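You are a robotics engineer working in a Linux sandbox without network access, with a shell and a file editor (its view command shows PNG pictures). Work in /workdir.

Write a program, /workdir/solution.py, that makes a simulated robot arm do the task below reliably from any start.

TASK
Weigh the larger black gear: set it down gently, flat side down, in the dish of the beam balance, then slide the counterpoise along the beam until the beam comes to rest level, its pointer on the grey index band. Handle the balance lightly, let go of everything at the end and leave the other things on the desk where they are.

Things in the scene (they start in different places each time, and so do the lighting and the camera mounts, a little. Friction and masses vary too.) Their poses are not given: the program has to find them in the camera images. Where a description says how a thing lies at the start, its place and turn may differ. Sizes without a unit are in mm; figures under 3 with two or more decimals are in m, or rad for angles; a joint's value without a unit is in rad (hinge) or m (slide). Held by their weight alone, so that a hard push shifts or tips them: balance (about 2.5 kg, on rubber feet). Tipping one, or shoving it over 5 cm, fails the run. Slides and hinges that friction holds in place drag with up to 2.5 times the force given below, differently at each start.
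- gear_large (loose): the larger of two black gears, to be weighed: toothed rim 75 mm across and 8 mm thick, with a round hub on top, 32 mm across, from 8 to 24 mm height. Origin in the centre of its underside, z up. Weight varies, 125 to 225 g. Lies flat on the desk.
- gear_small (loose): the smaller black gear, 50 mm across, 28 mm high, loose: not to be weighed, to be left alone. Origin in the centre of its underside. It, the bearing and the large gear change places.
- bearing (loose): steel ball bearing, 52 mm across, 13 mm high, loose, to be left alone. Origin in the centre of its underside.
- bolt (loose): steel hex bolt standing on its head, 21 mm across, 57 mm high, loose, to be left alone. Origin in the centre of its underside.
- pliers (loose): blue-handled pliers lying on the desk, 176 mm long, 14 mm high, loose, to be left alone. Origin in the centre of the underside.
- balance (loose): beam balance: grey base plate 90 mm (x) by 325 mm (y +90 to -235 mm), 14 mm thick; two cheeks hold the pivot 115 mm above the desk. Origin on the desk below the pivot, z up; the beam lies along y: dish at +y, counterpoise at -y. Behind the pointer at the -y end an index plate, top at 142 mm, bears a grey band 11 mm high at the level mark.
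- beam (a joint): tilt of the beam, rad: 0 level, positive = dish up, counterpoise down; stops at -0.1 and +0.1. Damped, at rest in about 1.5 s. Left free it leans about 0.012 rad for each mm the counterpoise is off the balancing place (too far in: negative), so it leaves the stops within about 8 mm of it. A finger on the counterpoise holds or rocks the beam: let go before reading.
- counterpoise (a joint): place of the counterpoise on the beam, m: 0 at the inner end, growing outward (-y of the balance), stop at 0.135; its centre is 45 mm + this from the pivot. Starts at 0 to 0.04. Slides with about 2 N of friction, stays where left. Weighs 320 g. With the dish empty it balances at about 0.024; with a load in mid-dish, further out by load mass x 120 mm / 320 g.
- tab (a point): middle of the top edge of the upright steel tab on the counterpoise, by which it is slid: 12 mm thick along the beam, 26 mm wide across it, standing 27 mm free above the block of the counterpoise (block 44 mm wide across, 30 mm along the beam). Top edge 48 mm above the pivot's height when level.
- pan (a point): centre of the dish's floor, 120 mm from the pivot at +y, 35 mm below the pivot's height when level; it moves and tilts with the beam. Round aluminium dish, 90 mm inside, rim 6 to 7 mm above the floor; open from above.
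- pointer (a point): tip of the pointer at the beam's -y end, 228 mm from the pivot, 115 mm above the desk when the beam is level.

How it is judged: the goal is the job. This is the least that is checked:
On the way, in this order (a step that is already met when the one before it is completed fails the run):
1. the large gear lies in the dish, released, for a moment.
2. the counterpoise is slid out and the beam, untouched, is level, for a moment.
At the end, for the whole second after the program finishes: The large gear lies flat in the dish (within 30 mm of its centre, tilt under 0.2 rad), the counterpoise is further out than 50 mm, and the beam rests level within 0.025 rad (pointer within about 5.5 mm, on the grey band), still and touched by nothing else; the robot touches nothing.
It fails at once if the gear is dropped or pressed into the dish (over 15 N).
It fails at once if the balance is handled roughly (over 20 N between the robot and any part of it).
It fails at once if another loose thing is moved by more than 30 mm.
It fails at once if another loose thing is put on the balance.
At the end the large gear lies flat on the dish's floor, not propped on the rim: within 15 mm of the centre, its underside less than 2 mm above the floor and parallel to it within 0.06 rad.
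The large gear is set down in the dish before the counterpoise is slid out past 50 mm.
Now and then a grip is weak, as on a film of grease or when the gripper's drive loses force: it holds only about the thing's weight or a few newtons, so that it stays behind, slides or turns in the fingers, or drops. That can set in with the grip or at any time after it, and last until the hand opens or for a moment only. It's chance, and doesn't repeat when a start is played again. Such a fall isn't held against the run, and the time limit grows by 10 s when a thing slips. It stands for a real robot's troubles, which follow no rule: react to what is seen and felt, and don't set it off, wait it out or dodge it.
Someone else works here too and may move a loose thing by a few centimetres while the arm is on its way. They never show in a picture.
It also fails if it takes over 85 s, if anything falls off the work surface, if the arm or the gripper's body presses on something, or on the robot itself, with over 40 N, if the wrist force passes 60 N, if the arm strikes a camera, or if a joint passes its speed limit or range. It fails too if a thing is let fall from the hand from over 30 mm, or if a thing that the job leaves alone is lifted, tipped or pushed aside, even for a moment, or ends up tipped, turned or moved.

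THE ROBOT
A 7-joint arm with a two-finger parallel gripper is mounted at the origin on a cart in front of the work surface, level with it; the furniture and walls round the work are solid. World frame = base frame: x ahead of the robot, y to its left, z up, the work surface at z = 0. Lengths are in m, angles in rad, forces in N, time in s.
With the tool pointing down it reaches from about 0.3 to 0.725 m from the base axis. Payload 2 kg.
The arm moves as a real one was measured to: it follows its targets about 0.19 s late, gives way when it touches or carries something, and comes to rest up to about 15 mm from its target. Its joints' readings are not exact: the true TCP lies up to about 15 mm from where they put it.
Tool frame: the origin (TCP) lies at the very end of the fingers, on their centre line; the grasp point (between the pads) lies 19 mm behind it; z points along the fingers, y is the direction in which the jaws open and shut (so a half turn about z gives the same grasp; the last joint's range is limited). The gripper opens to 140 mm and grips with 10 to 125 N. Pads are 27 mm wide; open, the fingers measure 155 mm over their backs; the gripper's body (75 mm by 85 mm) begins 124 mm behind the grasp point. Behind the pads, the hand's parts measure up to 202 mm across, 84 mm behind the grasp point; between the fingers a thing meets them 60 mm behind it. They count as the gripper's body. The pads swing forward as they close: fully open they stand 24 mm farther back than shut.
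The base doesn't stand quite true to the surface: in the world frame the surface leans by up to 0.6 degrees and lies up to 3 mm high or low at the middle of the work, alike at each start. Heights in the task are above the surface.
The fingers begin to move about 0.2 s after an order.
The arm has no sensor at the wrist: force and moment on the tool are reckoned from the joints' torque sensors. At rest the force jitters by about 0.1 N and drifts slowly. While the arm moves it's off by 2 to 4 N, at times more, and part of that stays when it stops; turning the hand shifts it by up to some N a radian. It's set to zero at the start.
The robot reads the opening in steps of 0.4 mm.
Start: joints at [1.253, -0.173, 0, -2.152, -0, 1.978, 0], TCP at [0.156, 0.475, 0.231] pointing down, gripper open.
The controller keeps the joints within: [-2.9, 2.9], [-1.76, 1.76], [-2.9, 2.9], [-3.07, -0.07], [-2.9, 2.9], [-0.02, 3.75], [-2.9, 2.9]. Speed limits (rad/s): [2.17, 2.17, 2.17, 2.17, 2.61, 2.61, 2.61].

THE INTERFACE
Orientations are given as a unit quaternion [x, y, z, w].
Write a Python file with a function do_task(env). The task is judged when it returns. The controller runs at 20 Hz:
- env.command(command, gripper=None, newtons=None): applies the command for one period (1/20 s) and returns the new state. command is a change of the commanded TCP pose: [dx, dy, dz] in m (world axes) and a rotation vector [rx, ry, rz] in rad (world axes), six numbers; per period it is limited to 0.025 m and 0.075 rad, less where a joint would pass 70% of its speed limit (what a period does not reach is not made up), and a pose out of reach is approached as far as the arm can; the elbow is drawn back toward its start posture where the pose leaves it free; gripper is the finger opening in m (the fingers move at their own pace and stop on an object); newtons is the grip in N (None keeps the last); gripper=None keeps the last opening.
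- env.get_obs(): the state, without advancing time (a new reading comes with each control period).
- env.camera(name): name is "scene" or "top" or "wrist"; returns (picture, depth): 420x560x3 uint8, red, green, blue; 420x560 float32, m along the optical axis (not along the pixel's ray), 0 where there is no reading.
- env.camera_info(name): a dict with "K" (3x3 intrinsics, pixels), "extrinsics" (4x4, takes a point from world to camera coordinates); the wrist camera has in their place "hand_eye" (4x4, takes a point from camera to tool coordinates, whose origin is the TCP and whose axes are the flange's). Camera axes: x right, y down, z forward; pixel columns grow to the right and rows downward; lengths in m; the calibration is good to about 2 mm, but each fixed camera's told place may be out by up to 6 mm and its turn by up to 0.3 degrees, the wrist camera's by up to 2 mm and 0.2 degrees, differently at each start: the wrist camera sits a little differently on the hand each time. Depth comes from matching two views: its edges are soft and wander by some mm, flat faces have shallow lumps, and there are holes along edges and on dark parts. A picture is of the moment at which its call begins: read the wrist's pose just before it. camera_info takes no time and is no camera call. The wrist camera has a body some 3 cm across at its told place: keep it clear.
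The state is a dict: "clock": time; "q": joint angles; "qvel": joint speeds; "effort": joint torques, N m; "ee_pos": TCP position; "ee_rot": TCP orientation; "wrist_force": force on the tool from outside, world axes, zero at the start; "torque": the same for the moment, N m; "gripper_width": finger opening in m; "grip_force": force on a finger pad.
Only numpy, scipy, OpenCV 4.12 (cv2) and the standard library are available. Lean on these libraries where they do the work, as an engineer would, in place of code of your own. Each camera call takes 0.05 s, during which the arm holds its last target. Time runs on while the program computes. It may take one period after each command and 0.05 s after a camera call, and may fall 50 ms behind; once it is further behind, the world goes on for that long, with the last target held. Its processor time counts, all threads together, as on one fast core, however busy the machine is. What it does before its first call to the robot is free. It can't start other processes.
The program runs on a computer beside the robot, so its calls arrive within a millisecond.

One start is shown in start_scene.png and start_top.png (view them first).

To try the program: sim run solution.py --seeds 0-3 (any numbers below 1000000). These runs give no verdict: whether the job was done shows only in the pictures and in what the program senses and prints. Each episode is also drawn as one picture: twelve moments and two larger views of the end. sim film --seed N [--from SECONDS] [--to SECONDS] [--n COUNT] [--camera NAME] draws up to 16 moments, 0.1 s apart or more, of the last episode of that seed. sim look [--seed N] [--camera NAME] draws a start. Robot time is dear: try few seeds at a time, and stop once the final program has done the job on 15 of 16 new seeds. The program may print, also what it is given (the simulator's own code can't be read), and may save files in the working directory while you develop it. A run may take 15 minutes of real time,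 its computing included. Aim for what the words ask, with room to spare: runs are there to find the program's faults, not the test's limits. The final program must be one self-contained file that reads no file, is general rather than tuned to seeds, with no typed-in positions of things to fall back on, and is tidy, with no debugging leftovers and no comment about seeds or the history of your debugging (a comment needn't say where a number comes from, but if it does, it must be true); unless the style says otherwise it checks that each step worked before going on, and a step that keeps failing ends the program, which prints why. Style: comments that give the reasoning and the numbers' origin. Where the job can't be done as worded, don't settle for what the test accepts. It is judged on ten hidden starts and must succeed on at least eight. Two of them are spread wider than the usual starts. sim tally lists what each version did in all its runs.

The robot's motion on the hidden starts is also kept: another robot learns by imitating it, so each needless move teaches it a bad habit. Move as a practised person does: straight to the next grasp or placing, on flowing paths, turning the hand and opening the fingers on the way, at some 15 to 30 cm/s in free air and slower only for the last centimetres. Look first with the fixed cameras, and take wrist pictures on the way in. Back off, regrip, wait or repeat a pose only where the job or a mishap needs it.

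View /workdir/start_scene.png

View /workdir/start_top.png

```bash
cd /workdir; ls -la; sim --help; sim run --help; sim look --help; sim film --help; nproc; python3 -V
```

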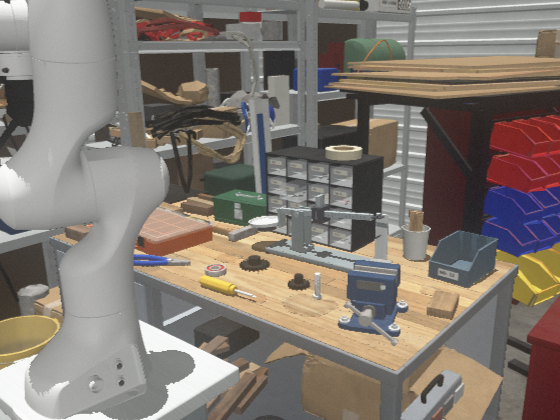

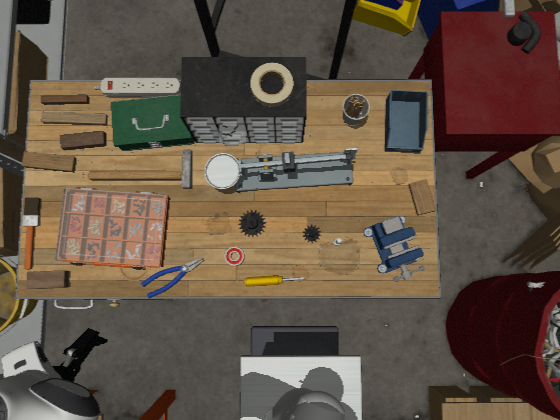

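```text
total 720
drwxr-xr-x  3 agent agent   4096 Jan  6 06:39 .
drwxr-xr-x 23 root  root    4096 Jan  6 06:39 ..
drwxr-xr-x  2 agent agent   4096 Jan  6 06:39 pics
-rw-r--r--  1 agent agent 378382 Jan  1  1970 start_scene.png
-rw-r--r--  1 agent agent 341650 Jan  1  1970 start_top.png
usage: sim [-h] {run,look,film,tally} ...

positional arguments:
  {run,look,film,tally}

options:
  -h, --help            show this help message and exit
usage: sim run [-h] [--seeds SEEDS] [--film] program

positional arguments:
  program

options:
  -h, --help     show this help message and exit
  --seeds SEEDS
  --film
usage: sim look [-h] [--seed SEED] [--camera CAMERA]

options:
  -h, --help       show this help message and exit
  --seed SEED
  --camera CAMERA
usage: sim film [-h] [--seed SEED] [--from START] [--to STOP] [--n N]
                [--camera CAMERA]

options:
  -h, --help       show this help message and exit
  --seed SEED
  --from START
  --to STOP
  --n N
  --camera CAMERA
4
Python 3.13.15
```

```bash
cd /workdir; for s in 1 2 3 4 5 6; do sim look --seed $s --camera top; done; sim look --seed 1 --camera wrist; ls pics; python3 -c "import matplotlib; print('mpl')"; pip list 2>/dev/null
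```

```bash
cd /workdir; mkdir -p d; cat > cap.py <<'E'
import numpy as np, pickle, time, os
def do_task(env):
    o=env.get_obs(); D={'obs':o}
    for n in ('top','scene','wrist'):
        D[n]=env.camera(n); D[n+'_info']=env.camera_info(n)
    D['top2']=env.camera('top')
    k=len(os.listdir('/workdir/d'))
    pickle.dump(D,open('/workdir/d/cap%d.pk'%k,'wb'))
    np.set_printoptions(precision=4,suppress=True)
    print(k,o)
    for n in ('top','scene','wrist'): print(D[n+'_info'])
E
sim run cap.py --seeds 0; ls d
```

```text
picture: /workdir/pics/look_1.png
picture: /workdir/pics/look_2.png
picture: /workdir/pics/look_3.png
picture: /workdir/pics/look_4.png
picture: /workdir/pics/look_5.png
picture: /workdir/pics/look_6.png
picture: /workdir/pics/look_7.png
look_1.png
look_2.png
look_3.png
look_4.png
look_5.png
look_6.png
look_7.png
Traceback (most recent call last):
  File "<string>", line 1, in <module>
    import matplotlib; print('mpl')
    ^^^^^^^^^^^^^^^^^
ModuleNotFoundError: No module named 'matplotlib'
```

```text
seed 0: ran (1.5 s)
  peaks (forces smoothed over 0.04 s; joint_speed as a share of its limit): {'wrist_N': 0.07, 'joint_speed': 0.0}
  printed:
    0 {'clock': 0.0, 'q': array([ 1.253 , -0.1743, -0.    , -2.1509, -0.    ,  1.9785,  0.    ]), 'qvel': array([-0.0008, -0.0002, -0.0007, -0.0003,  0.0003,  0.0013, -0.    ]), 'effort': array([ -0.0972, -25.1926,  -0.231 ,  23.646 ,   0.6371,   2.4856,
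            -0.0014]), 'ee_pos': array([0.1564, 0.4754, 0.232 ]), 'ee_rot': array([ 0.8101,  0.5863,  0.0008, -0.0006]), 'wrist_force': array([0., 0., 0.]), 'torque': array([-0.0043, -0.0028, -0.0065]), 'grip_force': 0.0, 'gripper_width': 0.140096}
    {'K': array([[528.8457,   0.    , 284.1755],
           [  0.    , 528.8457, 209.4792],
           [  0.    ,   0.    ,   1.    ]]), 'extrinsics': array([[ 0.0026, -1.    ,  0.0037,  0.061 ],
           [-0.9908, -0.0031, -0.1356,  0.5467],
           [ 0.1356, -0.0033, -0.9908,  1.3612],
           [ 0.    ,  0.    ,  0.    ,  1.    ]])}
    {'K': array([[552.0493,   0.    , 281.0775],
           [  0.    , 552.0493, 216.4179],
           [  0.    ,   0.    ,   1.    ]]), 'extrinsics': array([[ 0.6432, -0.7651, -0.0318, -0.3014],
           [-0.2584, -0.1778, -0.9495,  0.2511],
           [ 0.7208,  0.6189, -0.312 ,  0.945 ],
           [ 0.    ,  0.    ,  0.    ,  1.    ]])}
    {'K': array([[451.7537,   0.    , 277.354 ],
           [  0.    , 451.7537, 199.0997],
           [  0.    ,   0.    ,   1.    ]]), 'hand_eye': array([[ 0.0008,  0.9786,  0.2059, -0.0678],
           [-1.    ,  0.0006,  0.0008,  0.0056],
           [ 0.0007, -0.2059,  0.9786, -0.2237],
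           [ 0.    ,  0.    ,  0.    ,  1.    ]])}
1 run
cap0.pk
```

```bash
cd /workdir; python3 -c "
import cv2,numpy as np
ims=[cv2.imread('pics/look_%d.png'%i) for i in range(1,8)]
print([i.shape for i in ims])
c=[cv2.resize(i[60:320,100:460],None,fx=2,fy=2,interpolation=cv2.INTER_CUBIC) for i in ims[:6]]
cv2.imwrite('t.png',np.vstack([np.hstack(c[i:i+2]) for i in (0,2,4)]))
"; ls pics
```

View /workdir/t.png

View /workdir/pics/look_7.png

```text
[(420, 560, 3), (420, 560, 3), (420, 560, 3), (420, 560, 3), (420, 560, 3), (420, 560, 3), (420, 560, 3)]
look_1.png
look_2.png
look_3.png
look_4.png
look_5.png
look_6.png
look_7.png
```

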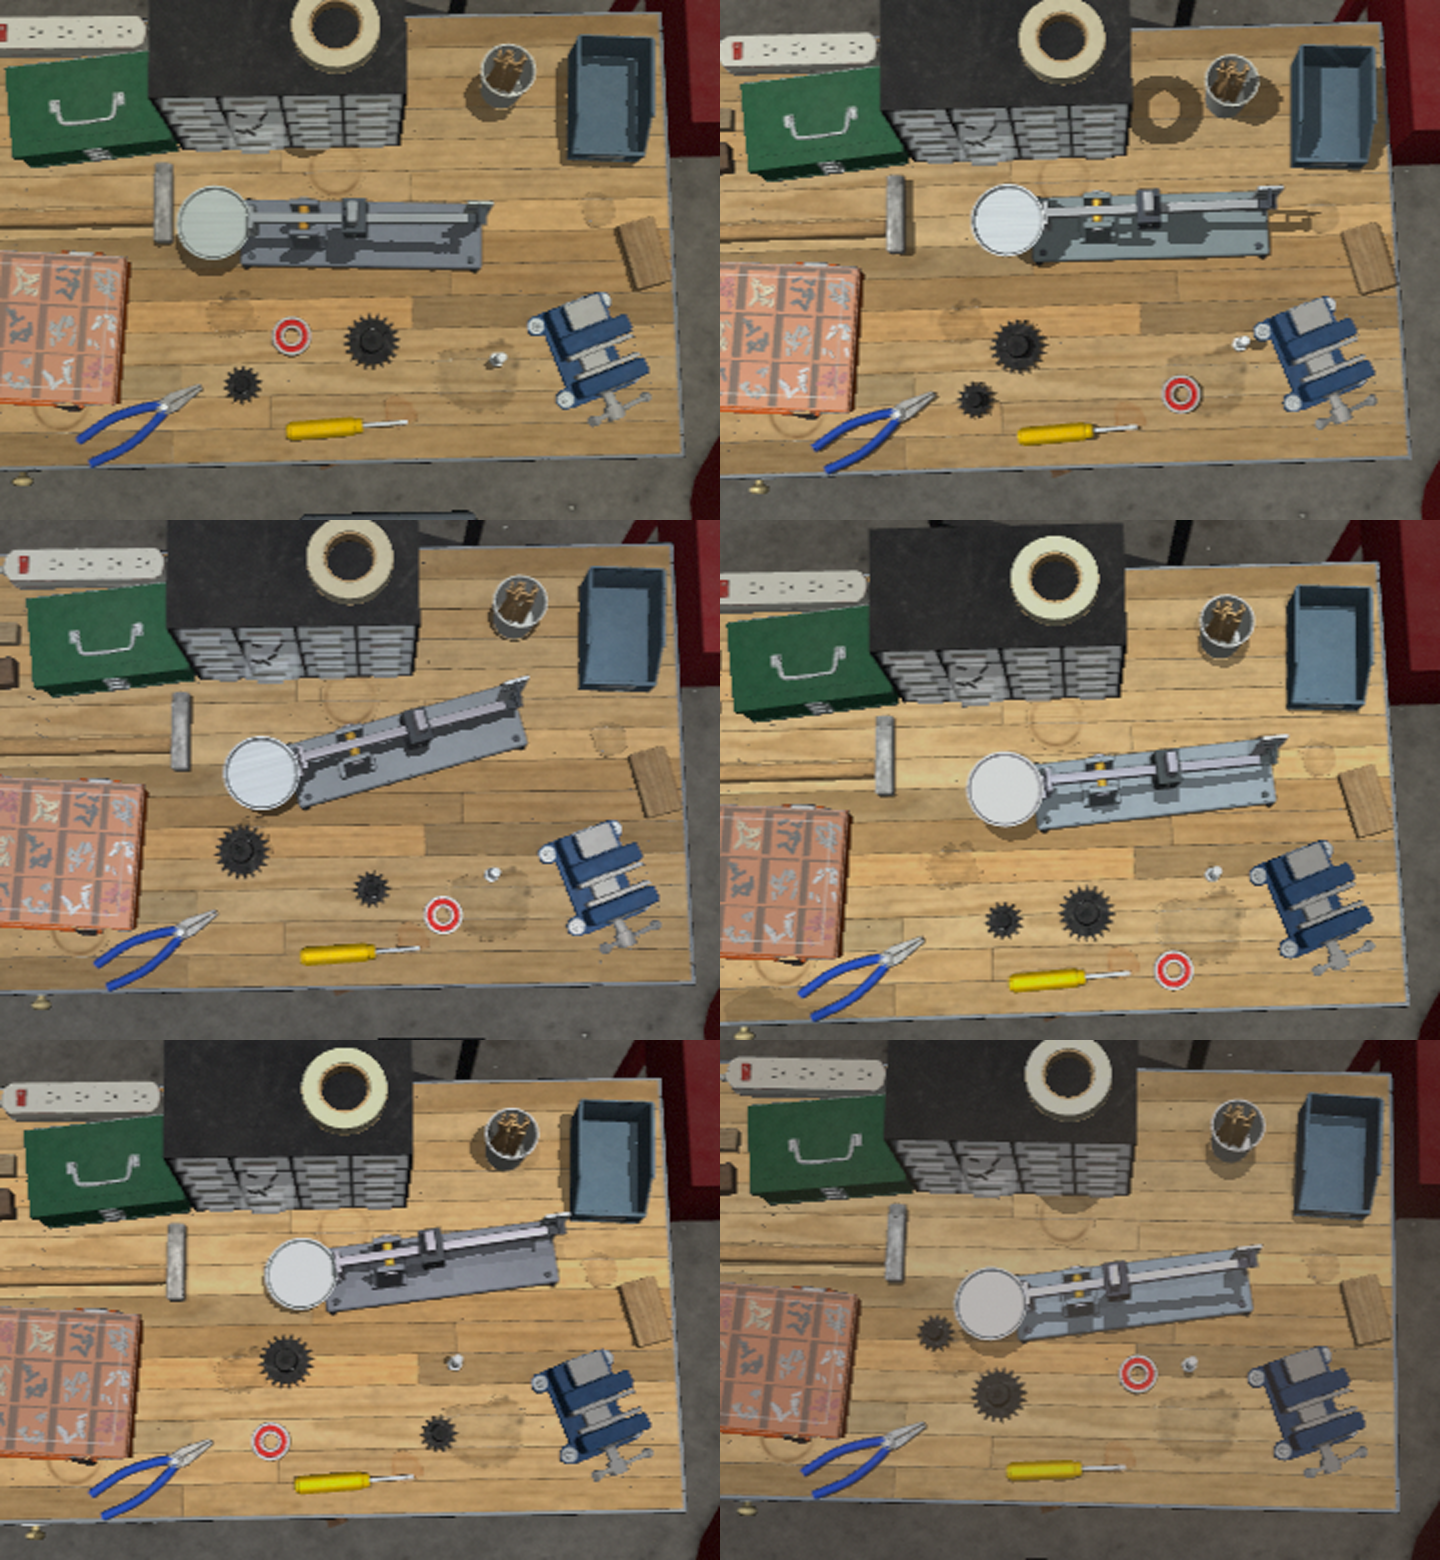

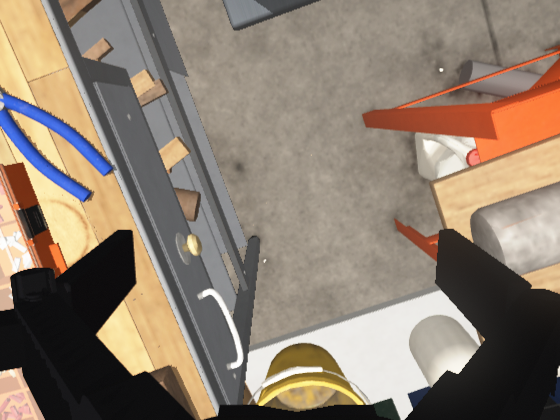

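```bash
cd /workdir; cat > u.py <<'E'
import numpy as np, cv2, pickle
np.set_printoptions(precision=4,suppress=True,linewidth=200)
def cloud(depth,K,T):
    v,u=np.mgrid[:depth.shape[0],:depth.shape[1]]
    P=np.stack([(u-K[0,2])/K[0,0]*depth,(v-K[1,2])/K[1,1]*depth,depth],-1)
    return P@T[:3,:3].T+T[:3,3]
def cm(z,lo,hi,valid=None):
    im=cv2.applyColorMap(np.clip((z-lo)/(hi-lo)*255,0,255).astype(np.uint8),cv2.COLORMAP_TURBO)
    if valid is not None: im[~valid]=0
    return im
def up(i,f): return cv2.resize(i,None,fx=f,fy=f,interpolation=cv2.INTER_NEAREST)
E
python3 -c "
from u import *
D=pickle.load(open('d/cap0.pk','rb'))
out=[]
for n,sl in (('top',np.s_[110:280,180:400]),('scene',np.s_[160:330,190:410])):
    im,d=D[n];I=D[n+'_info'];T=np.linalg.inv(I['extrinsics']);print(T[:3,3])
    P=cloud(d,I['K'],T)
    out.append(np.hstack([up(im[sl][...,::-1],4),up(cm(P[...,2],-.01,.18,d>0)[sl],4)]))
    if n=='top':
        for uv in [(222,171),(251,222),(311,233),(289,160),(300,250),(200,230),(350,210),(240,130),(240,80),(395,235),(355,105),(405,120),(337,240)]: print(uv,P[uv[1],uv[0]])
        print((D['top2'][1]-d)[200:210,280:290])
cv2.imwrite('t.png',np.vstack(out))
"
```

View /workdir/t.png

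```text
[0.3569 0.0672 1.4225]
(222, 171) [0.6419 0.2245 0.0739]
(251, 222) [0.516  0.1515 0.0102]
(311, 233) [ 0.487  -0.0097  0.0084]
(289, 160) [0.6877 0.0496 0.0054]
(300, 250) [0.4417 0.0197 0.0021]
(200, 230) [0.4948 0.2892 0.0021]
(350, 210) [ 0.548  -0.1137  0.0201]
(240, 130) [0.7361 0.1748 0.1278]
(240, 80) [0.8234 0.1672 0.2402]
(395, 235) [ 0.4737 -0.2143  0.1057]
(355, 105) [ 0.8318 -0.1284  0.043 ]
(405, 120) [ 0.8016 -0.2712  0.0073]
(337, 240) [ 0.4688 -0.0798  0.0033]
[[-0.0013 -0.0013 -0.0075 -0.0018 -0.0072 -0.006   0.0015 -0.0056 -0.0088 -0.0062]
 [-0.0045 -0.0057  0.0039 -0.0044  0.0016 -0.0007 -0.0013 -0.0074 -0.003   0.0062]
 [-0.0015 -0.0034 -0.002  -0.0007 -0.0092 -0.0073 -0.0012 -0.0071 -0.0064 -0.007 ]
 [-0.0024 -0.003  -0.0044 -0.0037  0.0018 -0.0041 -0.0081 -0.0036 -0.001  -0.0101]
 [ 0.0068 -0.005   0.0027  0.0018  0.0013  0.0023  0.0003 -0.0055 -0.0028 -0.0058]
 [ 0.0006 -0.0003  0.0051  0.0001 -0.0025  0.0006  0.0016 -0.0066 -0.0067 -0.0036]
 [ 0.0022  0.007  -0.0055 -0.0043 -0.0025 -0.003  -0.0088  0.0071 -0.0019 -0.0068]
 [ 0.0024  0.0004  0.006   0.0009  0.0002  0.0062 -0.0033  1.433  -0.0028  0.0044]
 [ 0.0068  0.0018 -0.0012  0.0008 -0.0008 -0.0011 -0.0055  0.0023  0.0045  0.0008]
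 [ 0.0029  0.0052  0.0001  0.0023  0.0102 -0.0007  0.0025  0.0026 -0.0019 -0.0056]]
[-0.4224 -0.7708  0.5237]
```

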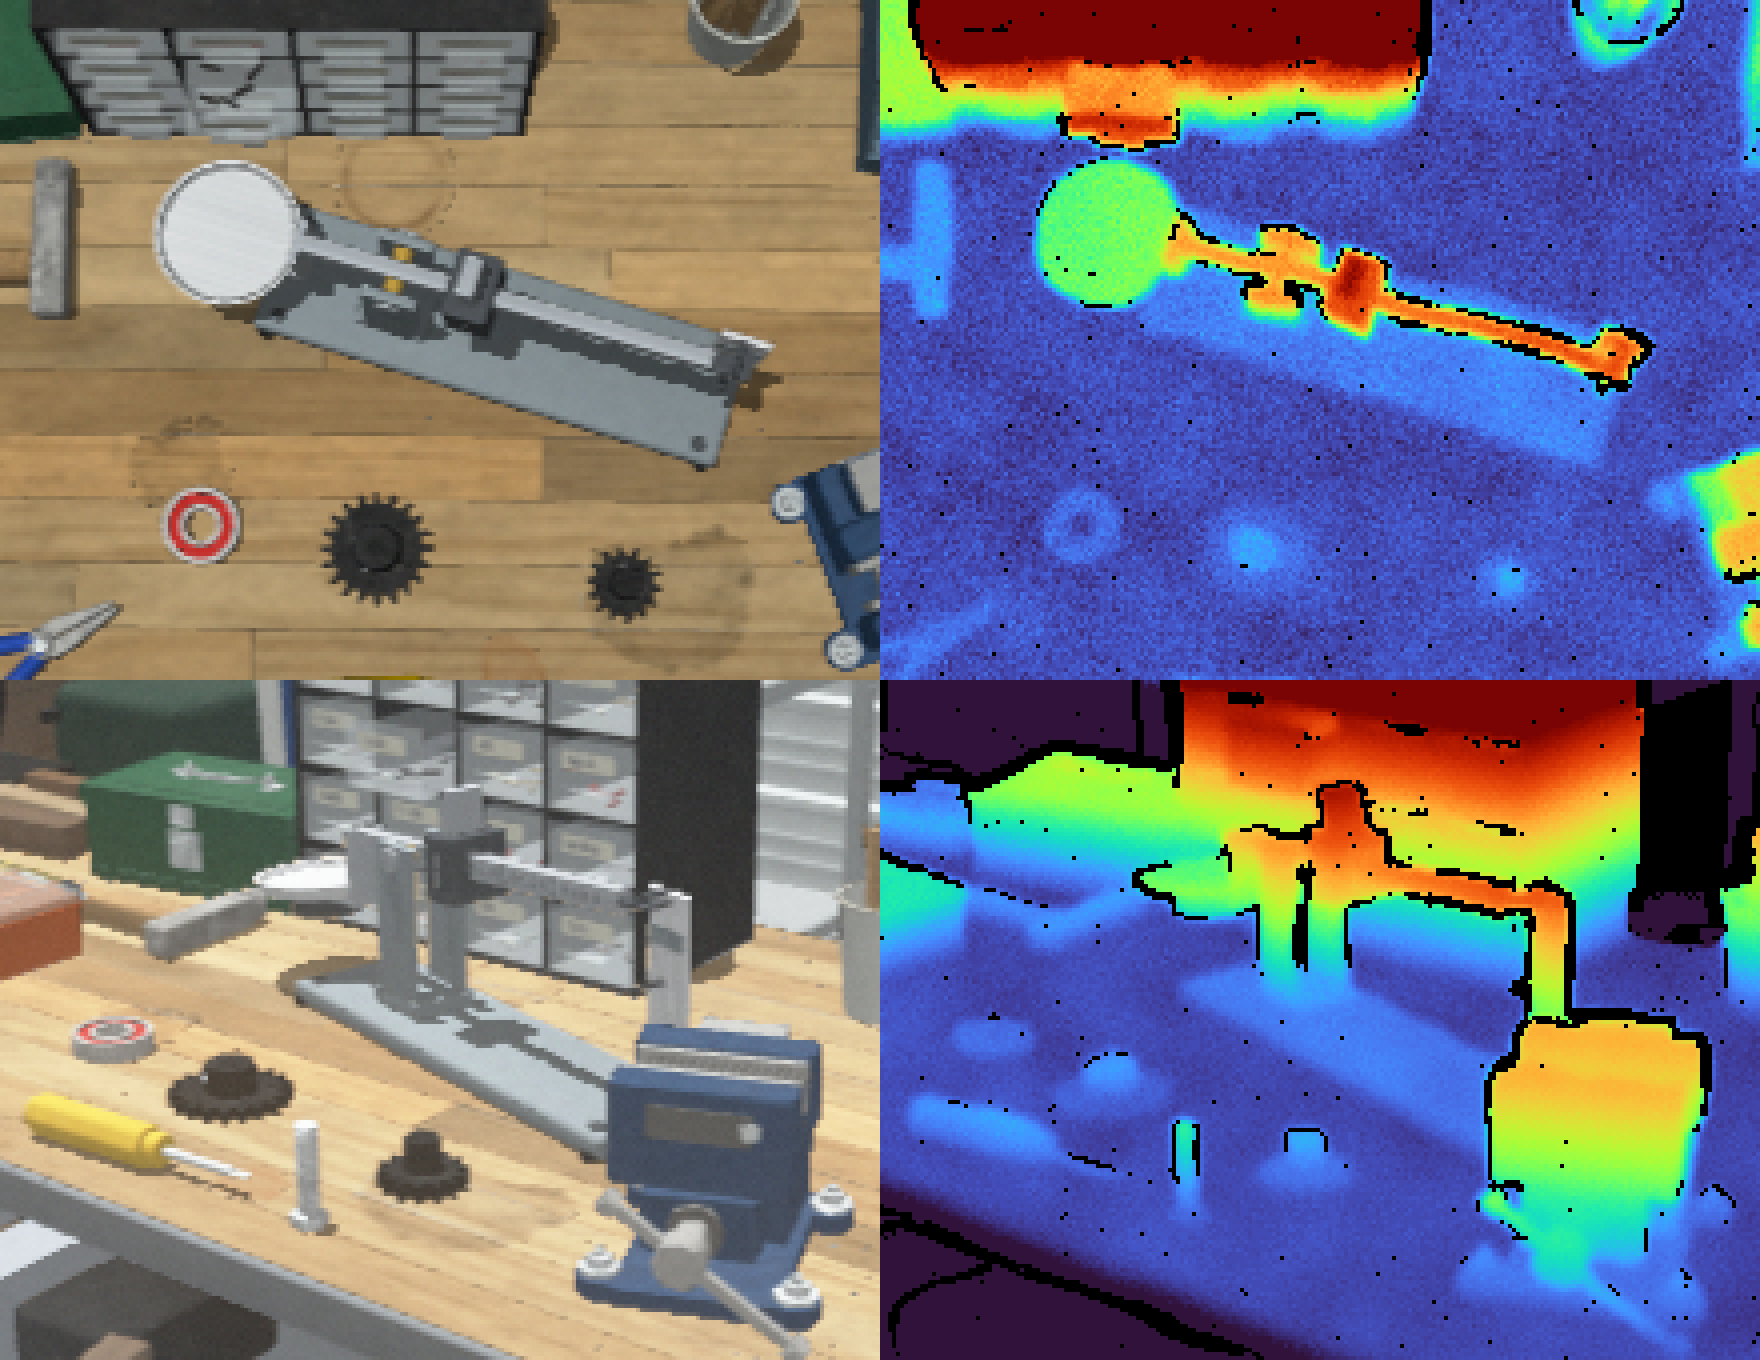

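```bash
cd /workdir; cat > ex1.py <<'E'
import numpy as np, pickle, cv2
from scipy.spatial.transform import Rotation as Rot
def down(yaw): return Rot.from_euler('z',yaw)*Rot.from_euler('x',np.pi)
def do_task(env):
    log=[];pics=[]
    o=env.get_obs(); S={'p':o['ee_pos'].copy(),'R':Rot.from_quat(o['ee_rot'])}
    def pic(n,tag):
        o=env.get_obs(); im,d=env.camera(n); pics.append(dict(n=n,tag=tag,obs=o,im=im,d=d,info=env.camera_info(n)))
    def step(p,R,g=None):
        o=env.command(np.r_[p-S['p'],(R*S['R'].inv()).as_rotvec()],gripper=g)
        S['p']=p;S['R']=R; log.append((o,p.copy(),R.as_quat(),g))
    def move(p,yaw,T,g=None,hold=0.8):
        p0=S['p'];R0=S['R'];rv=(down(yaw)*R0.inv()).as_rotvec();n=int(T*20);p=np.array(p)
        for i in range(1,n+1):
            t=i/n;s=t**3*(10-15*t+6*t*t);step(p0+s*(p-p0),Rot.from_rotvec(rv*s)*R0,g)
        for i in range(int(hold*20)): step(S['p'],S['R'],g)
    pic('top','start');pic('wrist','start')
    move([.47,.13,.16],0,2.6,0.06);pic('wrist','gear16')
    move([.47,.13,.06],0,1.0);pic('wrist','gear6');pic('scene','gear6')
    move([.47,.13,.20],0,1.0,0.032,0)
    move([.64,.22,.19],-.26,1.3);pic('wrist','dish19');pic('scene','dish19');pic('top','dish')
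    move([.64,.22,.15],-.26,.7);pic('wrist','dish15')
    move([.64,.22,.21],-.26,.7,0.05,0)
    move([.595,.04,.21],-.26,1.3);pic('wrist','tab21');pic('scene','tab21')
    u=np.array([-np.sin(.26),-np.cos(.26),0]);p=S['p']
    move(p+u*.06,-.26,1.5,0.014);pic('wrist','tab21b');pic('scene','tab21b')
    p=S['p']
    for i in range(40): step(p+u*.0002*i,S['R'])
    for i in range(40,-40,-1): step(p+u*.0002*i,S['R'])
    move(S['p'],-.26,.2,0.05);pic('wrist','tab21c')
    pickle.dump((log,pics),open('/workdir/d/ex1.pk','wb'))
E
python3 -c "
from u import *
D=pickle.load(open('d/cap0.pk','rb'))
im,d=D['top'];I=D['top_info'];T=np.linalg.inv(I['extrinsics']);P=cloud(d,I['K'],T)
for x,y in [(376,548),(230,232),(475,275),(720,365)]: print(P[110+y//4,180+x//4])
"
```

```text
[0.4475 0.089  0.0339]
[0.6506 0.1859 0.0712]
[0.6047 0.03   0.1718]
[ 0.554  -0.1231  0.1404]
```

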